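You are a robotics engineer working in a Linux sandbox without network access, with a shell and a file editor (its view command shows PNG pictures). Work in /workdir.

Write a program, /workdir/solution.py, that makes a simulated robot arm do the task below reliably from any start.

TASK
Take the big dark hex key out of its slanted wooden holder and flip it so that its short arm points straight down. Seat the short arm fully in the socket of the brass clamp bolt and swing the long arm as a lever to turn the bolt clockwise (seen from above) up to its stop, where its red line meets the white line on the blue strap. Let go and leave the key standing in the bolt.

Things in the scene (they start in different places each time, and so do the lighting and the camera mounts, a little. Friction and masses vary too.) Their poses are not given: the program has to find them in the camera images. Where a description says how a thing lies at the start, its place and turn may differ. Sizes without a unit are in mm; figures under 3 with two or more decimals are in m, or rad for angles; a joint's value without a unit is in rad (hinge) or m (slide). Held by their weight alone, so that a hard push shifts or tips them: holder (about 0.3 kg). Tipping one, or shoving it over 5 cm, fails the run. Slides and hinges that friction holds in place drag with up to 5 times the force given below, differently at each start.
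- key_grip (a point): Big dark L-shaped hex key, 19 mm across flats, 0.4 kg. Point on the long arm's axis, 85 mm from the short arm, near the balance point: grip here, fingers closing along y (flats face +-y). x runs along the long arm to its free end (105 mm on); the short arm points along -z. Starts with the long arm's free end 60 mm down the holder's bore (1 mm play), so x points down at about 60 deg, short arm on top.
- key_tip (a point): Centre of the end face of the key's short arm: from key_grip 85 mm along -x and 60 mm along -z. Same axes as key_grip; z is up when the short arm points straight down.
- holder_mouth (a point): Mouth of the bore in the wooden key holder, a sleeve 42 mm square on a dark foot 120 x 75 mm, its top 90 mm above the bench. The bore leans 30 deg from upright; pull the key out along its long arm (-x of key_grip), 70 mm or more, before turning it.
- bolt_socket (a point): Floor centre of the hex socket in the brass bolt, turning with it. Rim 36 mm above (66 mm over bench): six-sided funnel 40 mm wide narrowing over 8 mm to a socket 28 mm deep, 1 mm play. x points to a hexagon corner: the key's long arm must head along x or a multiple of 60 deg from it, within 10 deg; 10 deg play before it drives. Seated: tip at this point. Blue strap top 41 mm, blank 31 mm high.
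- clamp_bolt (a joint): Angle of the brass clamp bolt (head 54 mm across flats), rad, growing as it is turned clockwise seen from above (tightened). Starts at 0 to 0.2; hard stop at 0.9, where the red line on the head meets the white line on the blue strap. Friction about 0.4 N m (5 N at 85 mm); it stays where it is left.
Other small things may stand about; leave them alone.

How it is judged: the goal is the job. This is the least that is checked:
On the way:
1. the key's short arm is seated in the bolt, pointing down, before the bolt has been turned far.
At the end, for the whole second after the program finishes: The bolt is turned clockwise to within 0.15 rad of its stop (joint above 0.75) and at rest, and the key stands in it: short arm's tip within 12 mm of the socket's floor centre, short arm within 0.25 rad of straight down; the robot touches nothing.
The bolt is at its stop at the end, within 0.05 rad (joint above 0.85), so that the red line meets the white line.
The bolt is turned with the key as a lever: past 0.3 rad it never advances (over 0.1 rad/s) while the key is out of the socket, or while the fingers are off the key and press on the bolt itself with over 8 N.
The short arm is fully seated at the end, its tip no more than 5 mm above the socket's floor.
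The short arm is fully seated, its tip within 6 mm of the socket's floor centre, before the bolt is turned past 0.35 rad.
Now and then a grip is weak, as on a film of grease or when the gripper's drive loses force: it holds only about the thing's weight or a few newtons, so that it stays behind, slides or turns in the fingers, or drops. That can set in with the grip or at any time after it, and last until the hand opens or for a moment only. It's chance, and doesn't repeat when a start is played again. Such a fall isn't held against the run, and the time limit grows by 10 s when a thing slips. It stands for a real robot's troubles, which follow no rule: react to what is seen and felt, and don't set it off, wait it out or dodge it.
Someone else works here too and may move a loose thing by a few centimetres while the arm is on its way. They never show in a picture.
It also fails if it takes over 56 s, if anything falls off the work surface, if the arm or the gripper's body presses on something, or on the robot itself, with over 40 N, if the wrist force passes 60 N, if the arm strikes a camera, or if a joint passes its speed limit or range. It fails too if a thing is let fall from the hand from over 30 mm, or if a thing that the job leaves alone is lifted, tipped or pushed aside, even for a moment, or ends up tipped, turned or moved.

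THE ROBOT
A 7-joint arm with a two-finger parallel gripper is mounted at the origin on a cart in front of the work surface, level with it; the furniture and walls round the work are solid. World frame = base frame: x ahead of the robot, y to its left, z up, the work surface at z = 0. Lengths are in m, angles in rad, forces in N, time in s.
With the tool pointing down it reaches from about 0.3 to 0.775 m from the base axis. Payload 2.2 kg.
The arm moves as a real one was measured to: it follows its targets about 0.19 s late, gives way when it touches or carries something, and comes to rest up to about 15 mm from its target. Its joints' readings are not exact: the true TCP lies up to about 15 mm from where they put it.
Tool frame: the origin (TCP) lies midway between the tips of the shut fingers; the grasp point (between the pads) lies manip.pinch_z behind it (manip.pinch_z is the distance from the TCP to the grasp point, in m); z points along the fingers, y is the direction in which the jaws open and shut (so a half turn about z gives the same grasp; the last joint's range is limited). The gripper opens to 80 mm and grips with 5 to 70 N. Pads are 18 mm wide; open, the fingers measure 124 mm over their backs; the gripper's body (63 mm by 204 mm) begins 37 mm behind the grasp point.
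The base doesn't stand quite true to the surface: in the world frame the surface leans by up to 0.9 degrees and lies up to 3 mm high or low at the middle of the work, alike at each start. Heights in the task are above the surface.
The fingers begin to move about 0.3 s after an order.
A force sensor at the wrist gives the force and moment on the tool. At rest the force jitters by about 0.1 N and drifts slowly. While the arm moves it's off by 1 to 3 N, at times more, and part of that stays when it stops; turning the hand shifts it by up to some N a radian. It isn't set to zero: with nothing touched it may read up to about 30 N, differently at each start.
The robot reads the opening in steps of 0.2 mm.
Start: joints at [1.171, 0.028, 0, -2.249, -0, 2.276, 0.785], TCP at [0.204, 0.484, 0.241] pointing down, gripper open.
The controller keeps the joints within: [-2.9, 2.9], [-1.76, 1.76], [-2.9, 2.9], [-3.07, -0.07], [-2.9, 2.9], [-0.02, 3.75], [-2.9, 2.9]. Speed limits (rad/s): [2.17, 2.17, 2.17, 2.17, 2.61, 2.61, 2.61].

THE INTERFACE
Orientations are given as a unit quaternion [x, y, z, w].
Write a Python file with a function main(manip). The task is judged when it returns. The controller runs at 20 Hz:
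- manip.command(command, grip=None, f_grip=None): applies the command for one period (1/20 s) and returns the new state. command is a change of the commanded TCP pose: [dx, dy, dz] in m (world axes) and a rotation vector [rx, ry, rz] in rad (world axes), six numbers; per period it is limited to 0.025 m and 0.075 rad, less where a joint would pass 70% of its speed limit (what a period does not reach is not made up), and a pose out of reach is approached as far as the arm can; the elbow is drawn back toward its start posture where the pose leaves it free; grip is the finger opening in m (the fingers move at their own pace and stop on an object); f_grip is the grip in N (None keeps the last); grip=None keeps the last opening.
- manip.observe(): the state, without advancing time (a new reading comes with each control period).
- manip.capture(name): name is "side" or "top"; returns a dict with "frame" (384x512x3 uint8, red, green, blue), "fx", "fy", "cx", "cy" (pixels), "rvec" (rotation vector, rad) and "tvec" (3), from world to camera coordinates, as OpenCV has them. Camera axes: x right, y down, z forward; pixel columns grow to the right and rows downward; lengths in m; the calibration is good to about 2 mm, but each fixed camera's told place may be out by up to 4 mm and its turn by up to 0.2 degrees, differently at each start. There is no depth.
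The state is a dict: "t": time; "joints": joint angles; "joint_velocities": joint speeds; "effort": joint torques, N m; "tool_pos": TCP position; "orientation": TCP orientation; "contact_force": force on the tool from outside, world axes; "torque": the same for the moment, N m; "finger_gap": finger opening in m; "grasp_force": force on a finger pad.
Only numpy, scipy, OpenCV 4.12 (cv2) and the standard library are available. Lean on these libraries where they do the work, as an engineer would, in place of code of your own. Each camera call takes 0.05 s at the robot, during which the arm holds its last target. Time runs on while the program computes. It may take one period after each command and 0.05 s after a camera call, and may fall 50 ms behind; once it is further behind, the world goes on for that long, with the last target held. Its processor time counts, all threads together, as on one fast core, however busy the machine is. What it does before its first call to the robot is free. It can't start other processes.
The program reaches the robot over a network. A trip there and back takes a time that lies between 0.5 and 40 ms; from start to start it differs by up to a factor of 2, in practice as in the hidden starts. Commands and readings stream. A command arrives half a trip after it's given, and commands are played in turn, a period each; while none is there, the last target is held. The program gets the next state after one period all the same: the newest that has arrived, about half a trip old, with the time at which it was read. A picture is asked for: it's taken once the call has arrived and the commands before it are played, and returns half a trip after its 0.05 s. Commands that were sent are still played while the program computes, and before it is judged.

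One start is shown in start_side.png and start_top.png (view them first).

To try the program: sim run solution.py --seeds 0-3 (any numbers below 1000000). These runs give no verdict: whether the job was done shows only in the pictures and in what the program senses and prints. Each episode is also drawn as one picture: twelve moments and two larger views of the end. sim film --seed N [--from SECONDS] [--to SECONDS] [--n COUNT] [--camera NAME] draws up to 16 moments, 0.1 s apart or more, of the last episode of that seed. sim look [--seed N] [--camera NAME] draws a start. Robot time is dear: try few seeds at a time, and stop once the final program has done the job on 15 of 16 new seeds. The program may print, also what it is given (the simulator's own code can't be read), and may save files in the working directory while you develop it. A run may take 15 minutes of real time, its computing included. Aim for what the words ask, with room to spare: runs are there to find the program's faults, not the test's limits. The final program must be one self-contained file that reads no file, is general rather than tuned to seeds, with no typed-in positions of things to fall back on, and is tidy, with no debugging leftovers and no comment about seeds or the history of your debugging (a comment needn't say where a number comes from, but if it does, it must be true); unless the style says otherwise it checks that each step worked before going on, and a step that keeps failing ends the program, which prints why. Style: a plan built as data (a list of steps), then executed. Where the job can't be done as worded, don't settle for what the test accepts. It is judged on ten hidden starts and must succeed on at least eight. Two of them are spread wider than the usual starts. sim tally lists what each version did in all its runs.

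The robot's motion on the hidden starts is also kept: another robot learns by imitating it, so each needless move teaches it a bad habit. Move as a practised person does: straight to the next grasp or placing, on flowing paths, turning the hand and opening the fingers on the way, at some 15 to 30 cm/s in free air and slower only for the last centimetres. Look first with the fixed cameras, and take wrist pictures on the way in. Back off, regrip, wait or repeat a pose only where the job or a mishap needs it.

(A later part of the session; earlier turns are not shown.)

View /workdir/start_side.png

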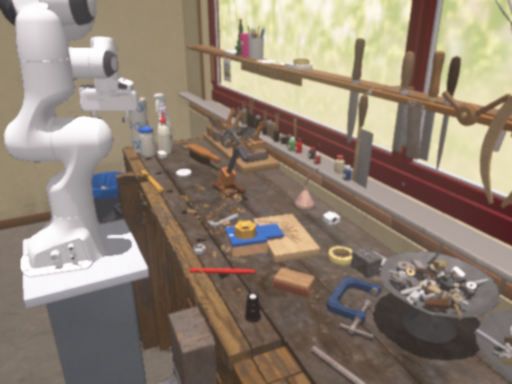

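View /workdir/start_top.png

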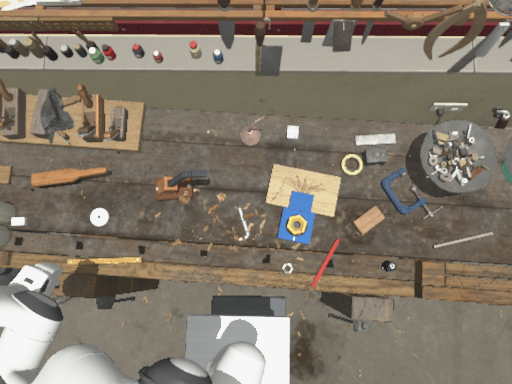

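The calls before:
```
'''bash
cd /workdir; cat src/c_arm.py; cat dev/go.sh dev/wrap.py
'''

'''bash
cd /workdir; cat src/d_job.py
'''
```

```text


# ---------------------------------------------------------------- the arm

PERIOD = 0.05
LAG = 0.19              # the arm follows its targets this late
FINGER_LAG = 0.3
THINK_TIME = 0.03       # computing allowed between two commands
EXPOSURE = 0.05         # a picture is this much older than the state that follows it
# The arm gives way like springs at the tool and in the joints, which also drag.
TOOL_STIFFNESS = np.diag([400.0, 400, 400, 15, 15, 15])
JOINT_STIFFNESS = np.diag([40.0, 30, 50, 25, 35, 25, 10])
JOINT_DRAG = np.array([0.45, 0.65, 0.2, 0.6, 0.85, 0.8, 0.35])
TRIM_RATE = 0.10        # share of the tracking error taken up each period
TRIM_LIMIT = np.array([0.08, 0.08, 0.08, 0.3, 0.3, 0.3])
JOINT_SPEED = 0.5 * np.array([2.17, 2.17, 2.17, 2.17, 2.61, 2.61, 2.61])    # paths slow down to this
TURN_LENGTH = 0.25      # a radian of turning takes as long as this much travel

# A pose to pass, the velocity there, and the mean speed on the way to it.
Via = namedtuple("Via", "pose velocity speed")
STILL, DOWN = np.zeros(6), shift(-UP)


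def travel_length(step):
    return np.linalg.norm(step * np.repeat([1, TURN_LENGTH], 3))


class Arm:
    """Streams a reference pose to the robot and trims out friction and sag.

    Poses given to it are poses as the cameras see them; `error` is the step
    from the robot's own reading to that.
    """

    def __init__(self, manip):
        self.manip = manip
        self.read(manip.observe())
        self.sent = self.reference = self.reading
        self.error, self.velocity, self.trim, self.miss = np.zeros((4, 6))
        self.drag = np.zeros(7)
        self.push = np.zeros(3)     # force that the hand is to exert
        self.past = deque([(self.time, self.reference)], maxlen=7)
        self.wrenches = deque(maxlen=6)
        self.legs, self.clock = deque(), 0.0
        self.opening = self.squeeze = None
        self.trimming = True

    def read(self, state):
        self.state, self.time = state, state["t"]
        self.reading = pose(state["tool_pos"], Rotation.from_quat(state["orientation"]).as_rotvec())
        self.busy_since = time.process_time()

    @property
    def hand(self):
        return moved(self.reading, self.error)

    @property
    def target(self):
        return moved(self.reference, self.error)

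    @property
    def time_left(self):
        return sum(spline.x[-1] for _, spline in self.legs) - self.clock

    def wrench(self, periods=2):
        """Force and moment at the wrist, averaged over the last periods."""
        return np.mean(list(self.wrenches)[-periods:], axis=0)

    def follow(self, *vias):
        """Start on a smooth path from the present motion through the vias."""
        start, velocity = self.reference, self.velocity
        self.legs, self.clock = deque(), 0.0
        for via in vias:
            step = between(start, moved(via.pose, -self.error))
            span = max(travel_length(step) / via.speed, 3 * PERIOD)
            self.legs.append((start, CubicHermiteSpline([0, span], [STILL, step], [velocity, via.velocity])))
            start, velocity = moved(start, step), via.velocity

    def swing_to(self, joints, speed, *then):
        """Start towards a posture by the way its joints go, which keeps them within range."""
        start = self.state["joints"]
        count = int(np.abs(joints - start).max()) + 1
        poses = [moved(tool_pose(q), self.error) for q in np.linspace(start, joints, count + 1)]
        chords = [between(a, b) for a, b in zip(poses, poses[2:])]
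        velocities = [speed * chord / travel_length(chord) for chord in chords] + [STILL]
        self.follow(*(Via(T, velocity, speed) for T, velocity in zip(poses[1:], velocities)), *then)

    def halt(self):
        """Drop the path and take the target back to where the hand is."""
        self.follow()
        self.velocity, self.reference = STILL, self.reading
        self.past.clear()
        self.past.append((self.time, self.reference))

    def advance(self, seconds):
        self.clock += seconds
        while self.legs:
            start, spline = self.legs[0]
            self.reference = moved(start, spline(min(self.clock, spline.x[-1])))
            if self.clock < spline.x[-1]:
                break
            self.legs.popleft()
            self.clock = self.clock - spline.x[-1] if self.legs else 0.0

    def tick(self, step=None):
        """One period: go on along the path, or move the target by step."""
        before = self.reference
        J = jacobian(self.state["joints"], self.state["tool_pos"])
        inverse = np.linalg.pinv(J)
        if step is not None:
            self.follow()
            self.reference = moved(before, step)
        elif self.legs:
            haste = np.abs(inverse @ self.legs[0][1](self.clock, 1) / JOINT_SPEED).max()
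            self.advance(PERIOD / max(1, haste))
        step = between(before, self.reference)
        self.velocity = step / PERIOD

        times, poses = zip(*self.past)
        misses = np.array([between(self.reading, T) for T in poses])
        self.miss = np.array([np.interp(self.time - LAG, times, column) for column in misses.T])
        if self.trimming:
            travel = inverse @ step
            self.drag += (np.sign(travel) - self.drag) * -np.expm1(-np.abs(travel) / 0.002)
            self.trim = np.clip(self.trim + TRIM_RATE * self.miss, -TRIM_LIMIT, TRIM_LIMIT)
        torque = JOINT_DRAG * self.drag + self.push @ J[:3]
        give = J @ np.linalg.solve(J.T @ TOOL_STIFFNESS @ J + JOINT_STIFFNESS, torque)
        command = between(self.sent, moved(self.reference, self.trim + give))
        command /= max(1, np.linalg.norm(command[:3]) / 0.024, np.linalg.norm(command[3:]) / 0.07)
        self.sent = moved(self.sent, command)
        self.read(self.manip.command(command, grip=self.opening, f_grip=self.squeeze))
        self.past.append((self.time, self.reference))
        self.wrenches.append(np.r_[self.state["contact_force"], self.state["torque"]])

    def idle(self):
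        if time.process_time() - self.busy_since > THINK_TIME:
            self.tick()

    def run(self, leaving=0.0, watch=lambda: None):
        """Go on until only `leaving` seconds of the path are left."""
        while self.time_left > leaving:
            self.tick()
            watch()

    def hold(self, seconds):
        for _ in range(round(seconds / PERIOD)):
            self.tick()

    def settle(self):
        """Wait, for a second at most, until the hand has caught up with its target."""
        for _ in range(20):
            self.tick()
            if travel_length(between(self.reading, self.reference)) < 0.005:
                break

    def snap(self, camera):
        """A picture, with the state and the hand's reading that belong to it."""
        earlier, then = self.reading, self.time
        shot = self.manip.capture(camera)
        self.read(self.manip.observe())
        self.past.append((self.time, self.reference))
        share = EXPOSURE / max(self.time - then, EXPOSURE)
        return shot, self.state, moved(self.reading, share * between(self.reading, earlier))
#!/bin/bash
# usage: go.sh seeds [check]
cd /workdir
cat src/[a-d]_*.py dev/wrap.py ${EXTRA} > dev/run.py; echo "_CHECK=${2:-0}" >> dev/run.py; echo "_FAULT=${3:-None}" >> dev/run.py
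sim run dev/run.py --seeds $1 > dev/out.txt; grep -v 'REC\|drawn' dev/out.txt
awk '/^seed [0-9]+:/{s=$2;sub(":","",s)} /REC/{system("mv data/r_"$2".pkl data/run"s".pkl")}' dev/out.txt


import pickle as _pk, sys as _sys, traceback as _tb
_main = main
_REC = {"log": [], "shots": [], "notes": []}
_NOW = [0.0]
def note(*a):
    _REC["notes"].append((_NOW[0],) + a)
class _Proxy:
    def __init__(s, m): s.m = m; s.pinch_z = m.pinch_z
    def observe(s): return s.m.observe()
    def command(s, c, grip=None, f_grip=None):
        grip, f_grip = _fault(grip, f_grip)
        st = s.m.command(c, grip=grip, f_grip=f_grip); _NOW[0] = st["t"]
        _REC["log"].append((st, np.array(c), grip, _J[0].arm.reference, _J[0].arm.error)); return st
    def capture(s, n):
        b = s.m.observe(); c = s.m.capture(n); j = _J[0]
        _REC["shots"].append(dict(name=n, shot=c, before=b, state=s.m.observe(), error=j.arm.error, held=j.held, holder=j.holder, clamp=j.clamp, angle=j.bolt_angle, hn=j.holder_nudge, cn=j.clamp_nudge)); return c
_J = []
_FAULT = None   # (step, delay, duration or None=until opened, opening or None, force)
_FS = {"over": False}
def _fault(grip, f):
    if not _FAULT or _FS["over"]: return grip, f
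    step, delay, dur, gap, force = _FAULT
    t0 = [n[0] for n in _REC["notes"] if n[1] == "STEP" and n[2] == step]
    if not t0 or _NOW[0] < t0[0] + delay: return grip, f
    if (dur is not None and _NOW[0] > t0[0] + delay + dur) or (grip or 0) > 0.03:
        _FS["over"] = True; return grip, f
    return (grip if gap is None else gap), force
_init = Job.__init__
def _i(s, m): _J.append(s); _init(s, m)
Job.__init__ = _i
def main(manip):
    p = _Proxy(manip)
    try:
        _main(p)
        print("t end %.2f" % _NOW[0]); _REC["end"] = _NOW[0]
        p.capture("top"); p.capture("side")
        if _CHECK:
            arm = _J[0].arm; arm.trimming = True
            T = arm.target.copy(); T[2, 3] = max(T[2, 3] + .03, .22); T2 = T.copy(); T2[1, 3] = _J[0].socket[1] + .27
            arm.follow(Via(T, STILL, .2), Via(T2, STILL, .25)); arm.run(); arm.hold(.2)
            p.capture("top"); p.capture("side")
    except Exception:
        print(_tb.format_exc())
    tag = int(abs(_REC["shots"][0]["shot"]["tvec"][0]) * 1e7)
    _pk.dump(_REC, open("/workdir/data/r_%d.pkl" % tag, "wb")); print("REC", tag)
```

```text


# ---------------------------------------------------------------- the job

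OPEN, NEARLY_SHUT = 0.060, 0.038
SQUEEZE = 70.0
KEY_WEIGHT = 3.9
HAND_TILT = np.radians(15)          # towards the bend: shares the 60 deg flip between pick and seat
BENCH_TILT = np.radians(20)         # for a lying key: near its slanted flats, yet clear of the bench
LEVER_HEADING = np.radians(120)     # the long arm starts about here: within reach and in view
SOCKET_PLAY = np.radians(10)
SEAT_FORCE = 7.0
FUNNEL_FOOT = 0.029                 # above the socket's floor
PROPPED = 0.54                      # pitch of a key that reaches from there down to the bench
WRIST_SENSOR = np.array([0, 0, -0.11])      # in the tool frame
STOP_MOMENT, MOST_MOMENT = 0.8, 3.2         # above the running friction; in all

# Searches over the key's offset (x, y, z, roll, pitch, yaw): how far to go, and what is usual.
Search = namedtuple("Search", "reach spread")
ON_FLATS = Search((0.010, 0.003, 0.008, 0, 0.12, 0), (0.003, 0.001, 0.003, 1, 0.03, 1))
SIDEWAYS = Search((0.008, 0.006, 0.006, 0.25, 0.08, 0.08), (0.003, 0.002, 0.002, 0.08, 0.03, 0.03))
STANDING = Search((0, 0, 0.015, 0.04, 0.06, 0.25), (1, 1, 0.002, 0.015, 0.015, 0.1))
LYING = Search((0.008, 0.035, 0.008, 0.5, 0.1, 0.3), (0.005, 0.002, 0.005, 0.04, 0.05, 0.02))
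ARCHED = Search((0.010, 0.008, 0.020, 0.15, 0.15, 0.1), (0.005, 0.005, 0.003, 0.04, 0.03, 0.05))
SLIP_RANGE = (-0.10, 0, -0.02, 0, -1.4, 0), (0.10, 0, 0.05, 0, 1.4, 0)
SAGGING = np.r_[-KEY_TIP, 0, 0.055, 0]      # a key left in the socket, from the socket's floor


class Setback(Exception):
    """A step did not work; `resume` names the step to go on from, None if there is none."""

    def __init__(self, why, resume=None):
        super().__init__(why)
        self.resume = resume


def back_off(hand, distance):
    return hand @ pose((0, 0, -distance))


class Job:
    """What is known of the scene, and the steps that act on it."""

    def __init__(self, manip):
        self.arm = Arm(manip)
        self.fit = Fitter(self.arm.idle)
        self.home = self.arm.hand
        self.usual_grasp = pose(r=(np.pi, 0, 0)) @ pose(r=(0, HAND_TILT, 0)) @ pose((0, 0, manip.pinch_z))
        # The hand's pose in the key's frame as planned, and the key's offset from that.
        self.grasp, self.slip, self.sideways = self.usual_grasp, np.zeros(6), False
        self.holder = self.clamp = self.bolt_angle = self.first_steel = self.resting = None
        self.holder_nudge = self.clamp_nudge = None
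        self.lever = self.lever_start = None    # headings of the long arm: now, and when first seated
        self.rest = np.zeros(6)                 # the wrist's reading with the key hanging free
        self.friction = None

    # ---- what is known

    @property
    def held(self):
        """The key's pose in the hand."""
        return np.linalg.inv(self.grasp) @ offset(self.slip)

    @property
    def key(self):
        return self.arm.hand @ self.held

    @property
    def socket(self):
        return self.clamp[:3, 3] + SOCKET_FLOOR * UP

    @property
    def tip(self):
        """The key's tip, from the floor of the socket."""
        return place(self.key, KEY_TIP)[0] - self.socket

    @property
    def corner_at_stop(self):
        """Heading of the socket's corner that the long arm lies in, with the bolt at its stop."""
        return self.lever_start - (BOLT_STOP - self.bolt_angle)

    @property
    def gap(self):
        return self.arm.state["finger_gap"]

    def hand_over_socket(self, height):
        """The hand's pose for the key lined up with the socket, its tip this high over the floor."""
        return pose(self.socket + height * UP, self.lever * UP) @ pose(-KEY_TIP) @ np.linalg.inv(self.held)

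    def clearance(self, hand):
        """How far the hand's body at this pose stays from the bench, the clamp and the holder."""
        points = place(hand, PALM.runs.reshape(-1, 3))
        parts = parts_at(STRAP + BOLT + BLANK, self.clamp) + parts_at(HOLDER, self.holder)
        return min(points[:, 2].min(), *(solid.distance(place(np.linalg.inv(T), points)).min() for solid, T in parts))

    def choose_lever(self, wanted):
        """Take the socket's corner nearest the wanted heading at which the hand can seat the key.

        Returns the joints for holding the key above the socket.
        """
        nearest = wanted + wrap(heading(self.clamp) - self.bolt_angle - wanted, np.pi / 3)
        for lever in sorted(nearest + np.arange(-2, 3) * np.pi / 3, key=lambda lever: abs(lever - wanted)):
            self.arm.idle()
            self.lever = self.lever_start = lever
            seated = self.hand_over_socket(0)
            if self.clearance(seated) > 0.003 and joints_for(seated) is not None:
                joints = joints_for(self.hand_over_socket(0.12))
                if joints is not None:
                    return joints
        raise Setback("the hand cannot bring the key upright into the socket")

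    def easiest_grasp(self, grasps, hand_for):
        """The first grasp that the arm can take, either way round, and the joints for it."""
        for grasp in grasps:
            options = []
            for turned in (grasp, grasp @ pose(r=np.pi * UP)):
                self.arm.idle()
                joints = joints_for(hand_for(turned))
                if joints is not None:
                    options.append((turned, joints))
            if options:
                return min(options, key=lambda option: abs(option[1][6] - self.arm.state["joints"][6]))
        raise Setback("the key is where the hand cannot get at it")

    # ---- looking and feeling

    def pictures(self, nudge):
        top = self.arm.snap("top")
        self.arm.tick()
        side = self.arm.snap("side")
        self.arm.tick()
        return [View(*top), View(*side, nudge)]

    def arm_parts(self, view):
        hand = moved(view.tool, self.arm.error)
        return hand_parts(view, hand) + link_parts(view, hand)

    def screens(self, view):
        return self.arm_parts(view) + clamp_parts(self.clamp, self.bolt_angle) + parts_at(HOLDER, self.holder)

    def see_key_in_hand(self, nudge, suspected=None):
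        """Measure the hand and how the key sits in it; returns how far its tip has slipped.

        Unless the key is plainly where it was, a suspected slip and a wide search
        are tried too. The result is infinite if the key is not seen at all.
        """
        arm, views, before = self.arm, self.pictures(nudge), self.held
        arm.error = self.fit.hand(views, arm.error, 0.008, lambda hand: parts_at(KEY, hand @ before))
        sights = [(view, moved(view.tool, arm.error) @ np.linalg.inv(self.grasp), self.screens(view))
                  for view in views]
        if self.sideways:
            fit = self.fit.key(sights, self.slip, *SIDEWAYS)
        else:
            fit = self.fit.key(sights, self.slip * (1, 0, 1, 1, 1, 1), *ON_FLATS)
            if fit.colour < 0.9 or fit.edges < 0.9 or np.abs(fit.offset - self.slip)[4] > 0.05:
                guesses = [self.fit.key_guess(sights, *SLIP_RANGE)] + ([] if suspected is None else [suspected])
                others = [self.fit.key(sights, guess, *ON_FLATS) for guess in guesses]
                for f in [fit] + others: note("narrow", *f)
                other = max(others, key=lambda fit: fit.colour + fit.edges)
                if other.colour + other.edges > fit.colour + fit.edges + 0.1:
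                    fit = other
        note("key", arm.error, *fit)
        self.check_held()
        if not fit.sure:
            return np.inf
        self.slip = fit.offset
        return np.linalg.norm(place(self.held, KEY_TIP) - place(before, KEY_TIP))

    def see_key_standing(self, views, yaw):
        """Pose of the key standing in the socket and heading about along yaw, or None."""
        base = pose(self.socket, yaw * UP)
        fit = self.fit.key([(view, base, self.screens(view)) for view in views], SAGGING, *STANDING)
        note("standing", fit.offset - shift(-KEY_TIP), *fit[1:])
        found = fit.offset.copy()
        found[2] = max(found[2], SAGGING[2])        # it cannot be below the floor
        return base @ offset(found) if fit.sure else None

    def see_key_resting(self, views, key):
        """The pose of a dropped key that rests about at the given pose, or None."""
        fit = self.fit.key([(view, key, self.screens(view)) for view in views], STILL,
                           *(ARCHED if key[2, 2] > 0.7 else LYING))
        note("lies", key[:3, 3], key[2, :3], *fit)
        return key @ offset(fit.offset) if fit.sure else None

    def check_held(self):
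        if self.gap < KEY_FLATS - 0.004:
            raise Setback("the key has slipped out of the fingers", "find key")

    def load(self):
        """Force on the key's tip, and the moment about the bolt's axis that resists tightening."""
        wrench = self.arm.wrench() - self.rest
        lever = place(self.arm.hand, WRIST_SENSOR)[0] - self.socket
        return wrench[:3], wrench[5] + np.cross(lever, wrench[:3])[2]

    # ---- moves shared by the steps

    def close_on(self, key, resume):
        """Move in on the key at this pose and grip its flats."""
        arm, grasp = self.arm, key @ self.grasp
        aside = between(arm.target, grasp)[:3] @ grasp[:3, :3]
        vias = [Via(grasp, STILL, 0.08)]
        if aside[2] > 0.025 and np.linalg.norm(aside[:2]) > 0.016:     # get in line first
            vias.insert(0, Via(back_off(grasp, 0.04), 0.03 * shift(grasp[:3, 2]), 0.07))
        arm.follow(*vias)
        free = arm.wrench(6)
        while arm.time_left > 0.15:
            if arm.time_left < 0.7:
                arm.opening = NEARLY_SHUT
            arm.tick()
            if np.linalg.norm((arm.wrench() - free)[:3]) > 8:
                self.let_go()
                raise Setback("the hand met something on its way to the key", resume)
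        self.rest = arm.wrench(4) + KEY_WEIGHT * DOWN
        self.squeeze()
        self.slip = between(np.eye(4), self.grasp @ np.linalg.inv(arm.hand) @ key) * (1, 0, 1, 0, 1, 0)
        note("grip", self.slip, self.gap, arm.state["grasp_force"])
        if abs(self.gap - KEY_FLATS) > 0.002:
            self.let_go()
            raise Setback("the fingers did not close on the key's flats", resume)

    def pinch_on_bench(self, key):
        """Grip a lying key: the lower finger rests on the bench, and the hand sinks as they close."""
        arm = self.arm
        arm.follow(Via(back_off(key @ self.grasp, 0.004), STILL, 0.04))
        free = arm.wrench(4)
        while arm.time_left and (arm.wrench() - free)[2] < 8:
            arm.tick()
        arm.halt()
        arm.trimming, arm.push = False, -9.0 * UP
        for opening in np.linspace(arm.opening, KEY_FLATS + 0.005, 16):
            arm.opening = opening
            arm.tick()
        arm.hold(FINGER_LAG)
        self.squeeze()
        note("picked", between(key @ self.grasp, arm.hand), self.gap, (arm.wrench() - free)[:3])

    def squeeze(self):
        arm = self.arm
        arm.opening = 0.0
        for _ in range(30):
            arm.tick()
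            if not arm.time_left and (arm.state["grasp_force"] > 2 or self.gap < 0.01):
                break
        arm.tick()
        arm.halt()

    def let_go(self, opening=OPEN):
        """Take the strain out of the arm and open the fingers."""
        arm = self.arm
        arm.halt()
        arm.push, arm.trimming = np.zeros(3), True
        arm.hold(0.1)
        arm.opening = opening
        for _ in range(30):
            arm.tick()
            if self.gap > NEARLY_SHUT - 0.008:
                return
        raise Setback("the fingers do not open")

    # ---- the steps

    def survey(self):
        top, side = View(*self.arm.snap("top")), View(*self.arm.snap("side"))
        clamp, self.holder = self.fit.clamp(top), self.fit.holder(top)
        if clamp is None or self.holder is None:
            raise Setback("the clamp or the holder with the key is not to be seen", "survey")
        self.clamp, self.bolt_angle = clamp
        self.choose_lever(LEVER_HEADING)
        self.holder_nudge = self.fit.nudge(side, holder_parts(self.holder))
        self.clamp_nudge = self.fit.nudge(side, clamp_parts(*clamp), holder_parts(self.holder))
        key = top.project(place(self.holder @ KEY_IN_HOLDER, KEY_AXIS)).astype(np.int32)
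        self.first_steel = cv2.polylines(top.steel.copy(), [key], False, 0, 12)

    def reach(self):
        """Come up to the key, and look again on the way in: at the holder and at the hand."""
        arm = self.arm
        arm.opening, arm.squeeze = OPEN, SQUEEZE
        grasp = self.holder @ KEY_IN_HOLDER @ self.grasp
        ready = back_off(grasp, 0.045)
        if np.linalg.norm(between(arm.hand, grasp)[:3]) > 0.15:
            arm.follow(Via(back_off(grasp, 0.100), 0.09 * shift(grasp[:3, 2]), 0.21), Via(ready, STILL, 0.055))
            arm.run(leaving=0.85)
        else:
            arm.follow(Via(ready, STILL, 0.1))
            arm.run()
        views = self.pictures(self.holder_nudge)
        holder = self.fit.holder(views[0], self.holder, self.arm_parts(views[0]))
        if holder is None:
            raise Setback("the key is no longer seen in its holder", "find key")
        note("holder", between(self.holder, holder))
        self.holder = holder
        arm.error = self.fit.hand(views, arm.error, 0.022, lambda hand: holder_parts(holder))
        note("hand", arm.error)

    def grip(self):
        self.close_on(self.holder @ KEY_IN_HOLDER, "reach")

    def draw(self):
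        """Pull the key out along the bore, and see that it has come before turning it."""
        arm = self.arm
        mouth = self.holder @ MOUTH
        out = shift((mouth @ pose(r=(0, KEY_DROOP / 2, 0)))[:3, 2])
        arm.push = KEY_WEIGHT * UP
        arm.follow(Via(moved(arm.target, 0.070 * out), 0.08 * out, 0.075),
                   Via(moved(arm.target, 0.100 * out), STILL, 0.05))
        arm.run(leaving=0.45, watch=self.check_held)
        if self.see_key_in_hand(self.holder_nudge) < 0.008:
            return
        arm.run(watch=self.check_held)
        if np.isinf(self.see_key_in_hand(self.holder_nudge)):
            raise Setback("the fingers hold something, but the key is not seen in them")
        end = place(np.linalg.inv(mouth) @ self.key, KEY_END)[0]
        if end[2] > 0.003 or np.linalg.norm(end[:2]) > 0.02:
            arm.follow(Via(moved(arm.target, max(0.03 - end[2], 0) * out), STILL, 0.08))
            arm.run(watch=self.check_held)
            return
        arm.follow(Via(moved(arm.target, -max(end[2] + BORE_DEPTH - 0.004, 0) * out), STILL, 0.06))
        arm.run()
        self.let_go()
        raise Setback("the key stayed behind in the holder", "reach")

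    def carry(self):
        """Flip the key on the way to the bolt, and look at it coming down."""
        arm = self.arm
        arm.follow(Via(self.hand_over_socket(0.090), 0.07 * DOWN, 0.20),
                   Via(self.hand_over_socket(0.050), STILL, 0.045))
        arm.run(leaving=0.7, watch=self.check_held)
        if self.see_key_in_hand(self.clamp_nudge) > 0.012:
            raise Setback("the key has shifted in the fingers", "line up")

    def seat(self):
        """Lower the short arm into the socket, giving way to the funnel, and see it seated."""
        arm = self.arm
        if self.tip[2] > 0.040:
            arm.follow(Via(self.hand_over_socket(0.036), 0.025 * DOWN, 0.028))
            arm.run(watch=self.check_held)
            self.rest = arm.wrench(6)
        lowest, stuck, bottomed = self.tip[2], 0, False
        while stuck < 45 and lowest > -0.008 and not bottomed:
            force, _ = self.load()
            arm.trimming = force[2] < 2.0 and np.linalg.norm(force[:2]) < 2.0
            aside = 0.006 * (force[:2] - np.clip(force[:2], -0.6, 0.6))
            if stuck > 15:
                aside += 0.05 * np.array([np.cos(0.5 * stuck), np.sin(0.5 * stuck)])
            sink = 0.035 * np.clip(1 - force[2] / SEAT_FORCE, -0.5, 1)
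            arm.tick(PERIOD * shift(np.r_[aside, -sink]))
            self.check_held()
            note("seat", self.tip, force)
            lowest, stuck = (self.tip[2], 0) if self.tip[2] < lowest - 0.001 else (lowest, stuck + 1)
            bottomed = lowest < 0.008 and stuck >= 3 and force[2] > 3.5
        if bottomed and not self.sideways:        # take up some of the play while looking
            turned = pose(self.socket, -0.07 * UP) @ pose(-self.socket) @ arm.target
            arm.velocity = STILL
            arm.follow(Via(turned, between(arm.target, turned) / 0.18, 0.052))
        else:
            arm.halt()
        # A weak grip lets the key turn in the fingers while its tip stays in the funnel.
        pivoted = self.slip + np.r_[0, 0, 0, 0, (FUNNEL_FOOT - self.tip[2]) / 0.075, 0]
        slipped = self.see_key_in_hand(self.clamp_nudge, pivoted)
        note("seated", self.tip, slipped)
        if np.isinf(slipped):
            raise Setback("the key is not seen in the socket", "line up")
        if np.linalg.norm(self.tip[:2]) > 0.008 or self.tip[2] > 0.020 or self.key[2, 2] < np.cos(0.2):
            if slipped > 0.008 and not self.sideways:
                raise Setback("the key has turned in the fingers", "renew grip")
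            raise Setback("the key has not gone into the socket", "line up")
        if self.sideways or slipped > 0.008 or not bottomed:
            raise Setback("the key is in the socket, but not held fit for turning", "regrip")

    def turn(self):
        """Push the long arm round clockwise until the bolt's stop is felt."""
        arm = self.arm
        pivot, seated_along = place(self.key, KEY_TIP)[0], self.lever
        arm.trimming, drive, rate, running = False, 0.0, 0.3, []
        for _ in range(120):
            force, moment = self.load()
            self.lever = heading(self.key)
            left = wrap(self.lever - self.corner_at_stop + SOCKET_PLAY)
            if 0.15 < left < 0.6:
                running.append(moment)
                self.friction = np.median(running)
            if len(running) > 8 and self.friction < 0.15:
                self.lever = seated_along
                raise Setback("the key turns without driving the bolt", "line up")
            if left < 0.1 and moment > min((self.friction or MOST_MOMENT) + STOP_MOMENT, MOST_MOMENT):
                note("stop", left, moment, self.friction, self.gap)
                return
            if moment > MOST_MOMENT or left < -0.3 or abs(self.gap - KEY_FLATS) > 0.004:
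                break
            # The hand is led round the arc; a push along the arc takes on what the bolt resists.
            outward = self.key[:3, 0]
            rate = min(0.6, rate + 0.15, max(0.2, 2.5 * (left - 0.05)))
            drive += 0.3 * (np.clip(0.6 * moment / -KEY_TIP[0], 0, 22) - drive)
            arm.push = KEY_WEIGHT * UP + drive * np.cross(outward, UP)
            swing = np.cross(-rate * UP, arm.target[:3, 3] - pivot)
            ease = 0.002 * ((force @ outward) * outward + (force[2] - 4.0) * UP)
            arm.tick(PERIOD * np.r_[swing + ease, -rate * UP])
            pivot += PERIOD * ease
            note("turn", left, moment, np.array([force @ outward, force @ np.cross(outward, UP), force[2]]), self.tip,
                 arm.miss, self.gap)
        raise Setback("the grip gave way, or the bolt stuck, before the stop was felt", "regrip")

    def release(self):
        """Let go, draw back, and see the key standing seated in the bolt at its stop."""
        arm = self.arm
        self.let_go()
        arm.follow(Via(back_off(arm.hand, 0.07), STILL, 0.10))
        arm.run(leaving=0.1)
        key = self.see_key_standing(self.pictures(self.clamp_nudge), self.corner_at_stop)
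        if key is None:
            raise Setback("the key is not seen standing in the bolt", "find key")
        if place(key, KEY_TIP)[0, 2] - SOCKET_FLOOR > 0.006:
            raise Setback("the key has risen in the socket", "regrip")
        # Left to its weight, the key settles along the socket's corner and so shows the bolt's angle.
        if wrap(heading(key) - self.corner_at_stop) > 0.05:
            raise Setback("the bolt is short of its stop", "regrip")

    # ---- steps taken only after a setback

    def line_up(self):
        """Hold the key over the socket anew, for the way it now sits in the hand."""
        arm = self.arm
        arm.trimming, arm.push = True, KEY_WEIGHT * UP
        lifted = moved(arm.target, -max(0.055 - self.tip[2], 0) * DOWN)
        arm.follow(Via(lifted, STILL, 0.08), Via(self.hand_over_socket(0.055), STILL, 0.10))
        arm.run(watch=self.check_held)
        if self.see_key_in_hand(self.clamp_nudge) > 0.012:
            raise Setback("the key has shifted in the fingers", "line up")

    def renew_grip(self):
        """Prop the key with its tip in the funnel and its free end on the bench, and grip afresh."""
        arm = self.arm
        key = pose(self.socket + FUNNEL_FOOT * UP, self.lever * UP) @ pose(r=(0, PROPPED, 0)) @ pose(-KEY_TIP)
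        hand = key @ np.linalg.inv(self.held)
        arm.trimming = True
        arm.follow(Via(moved(hand, -0.012 * DOWN), STILL, 0.06), Via(hand, STILL, 0.03))
        arm.run(watch=self.check_held)
        if self.see_key_in_hand(self.clamp_nudge) > 0.012 and place(self.key, KEY_END)[0, 2] > 0.025:
            raise Setback("the key has shifted in the fingers", "renew grip")
        self.let_go(NEARLY_SHUT)        # close enough to keep it from toppling
        self.close_on(key, "find key")
        arm.push = KEY_WEIGHT * UP

    def regrip(self):
        """Open, leaving the key in the socket, and grip it afresh from above."""
        arm = self.arm
        self.let_go()
        standing = pose(self.socket, self.lever * UP) @ offset(SAGGING)
        if self.sideways:
            self.sideways = False
            arm.follow(Via(back_off(arm.hand, 0.06), STILL, 0.10))
            arm.run()
        self.grasp, joints = self.easiest_grasp([self.usual_grasp], lambda grasp: back_off(standing @ grasp, 0.06))
        if travel_length(between(arm.hand, standing @ self.grasp)) > 0.2:
            arm.swing_to(joints, 0.15)
            arm.run()
        views = self.pictures(self.clamp_nudge)
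        arm.error = self.fit.hand(views, arm.error, 0.008, lambda hand: [])
        key = self.see_key_standing(views, self.lever)
        if key is None:
            raise Setback("the key is not seen standing in the bolt", "find key")
        self.close_on(key, "regrip")
        self.lever = heading(key)
        arm.push = KEY_WEIGHT * UP
        arm.follow(Via(self.hand_over_socket(self.tip[2]), STILL, 0.05))
        arm.run()

    def find_key(self):
        """Look for the key in the holder, in the socket and on the bench, moving the arm out of view."""
        arm = self.arm
        self.let_go()
        self.grasp, self.sideways = self.usual_grasp, False
        away = -0.06 * shift(arm.hand[:3, 2])
        for _ in range(4):
            arm.follow(Via(moved(arm.hand, away), STILL, 0.16))
            arm.run()
            views = self.pictures(self.clamp_nudge)
            top = views[0]
            holder = self.fit.holder(top, self.holder, self.arm_parts(top))
            if holder is not None:
                self.holder = holder
                raise Setback("the key is in its holder", "reach")
            if self.see_key_standing(views, self.lever) is not None:
                raise Setback("the key stands in the socket", "regrip")
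            guess = self.fit.resting_guess(*views, self.first_steel, self.arm_parts(top))
            if guess is not None and not top.hidden(place(guess, KEY_AXIS), self.arm_parts(top)).any():
                self.resting = self.see_key_resting(views, guess)
                if self.resting is not None:
                    return
            away = between(arm.hand, self.home)
            away *= 0.2 / max(travel_length(away), 0.2)
            away[2] = max(0.2 - arm.hand[2, 3], away[2])
        raise Setback("the key is not seen anywhere in a pose that the hand can take it from")

    def pick_up(self):
        """Take the dropped key by the flats that face most nearly sideways, and lift it."""
        arm, key = self.arm, self.resting
        self.sideways, self.slip = key[2, 2] < 0.7, np.zeros(6)
        side = np.sign(key[2, 1])
        grasps = [self.usual_grasp]
        if self.sideways:
            grasps = [pose((along, 0, 0), (np.pi - side * (np.pi / 2 - BENCH_TILT), 0, 0))
                      for along in (0, -0.015, 0.015, -0.03, 0.03, 0.05)]
        self.grasp, joints = self.easiest_grasp([grasp for grasp in grasps if self.clearance(key @ grasp) > 0.006],
                                                lambda grasp: moved(key @ grasp, -0.12 * DOWN))
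        arm.opening = NEARLY_SHUT + 0.008
        arm.swing_to(joints, 0.18, Via(back_off(key @ self.grasp, 0.04), STILL, 0.10))
        arm.run()
        arm.settle()
        views = self.pictures(self.clamp_nudge)
        arm.error = self.fit.hand(views, arm.error, 0.012, lambda hand: [])
        key = self.see_key_resting(views, key)
        if key is None:
            raise Setback("the key is not where it lay", "find key")
        if self.sideways:
            self.pinch_on_bench(key)
            self.slip[3] = -side * (np.pi / 6 - BENCH_TILT) / 2     # lifted, it rolls onto its flats
        else:
            self.close_on(key, "find key")
        arm.trimming, arm.push = True, KEY_WEIGHT * UP
        arm.follow(Via(moved(arm.hand, -0.14 * DOWN), STILL, 0.10))
        arm.run(watch=self.check_held)
        if np.isinf(self.see_key_in_hand(self.clamp_nudge)):
            raise Setback("the fingers hold something, but the key is not seen in them")

    def bring(self):
        """Bring the key from the bench over the socket, heading so that the hand has room."""
        arm = self.arm
        joints = self.choose_lever(np.pi if self.sideways else LEVER_HEADING)
        arm.swing_to(joints, 0.18, Via(self.hand_over_socket(0.055), STILL, 0.08))
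        arm.run(watch=self.check_held)
        if self.see_key_in_hand(self.clamp_nudge) > 0.012:
            raise Setback("the key has shifted in the fingers", "line up")


Step = namedtuple("Step", "name action then tries")
PLAN = [
    Step("survey", Job.survey, "reach", 3),
    Step("reach", Job.reach, "grip", 5),
    Step("grip", Job.grip, "draw", 5),
    Step("draw", Job.draw, "carry", 4),
    Step("carry", Job.carry, "seat", 4),
    Step("seat", Job.seat, "turn", 7),
    Step("turn", Job.turn, "release", 4),
    Step("release", Job.release, None, 3),
    # Only after a setback:
    Step("line up", Job.line_up, "seat", 6),
    Step("renew grip", Job.renew_grip, "line up", 4),
    Step("regrip", Job.regrip, "seat", 4),
    Step("find key", Job.find_key, "pick up", 4),
    Step("pick up", Job.pick_up, "bring", 3),
    Step("bring", Job.bring, "seat", 3),
]


def main(manip):
    job, steps, tried = Job(manip), {step.name: step for step in PLAN}, Counter()
    name = PLAN[0].name
    while name:
        step = steps[name]
        tried[name] += 1
        if tried[name] > step.tries:
            print(f"Giving up: '{name}' has been tried {step.tries} times.")
            return
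        try:
            note("STEP", step.name)
            step.action(job)
            name = step.then
        except Setback as setback:
            print(f"{step.name}: {setback}")
            if setback.resume is None:
                print("Giving up.")
                return
            name = setback.resume
    print("Done: the bolt is at its stop and the key stands in it.")
```

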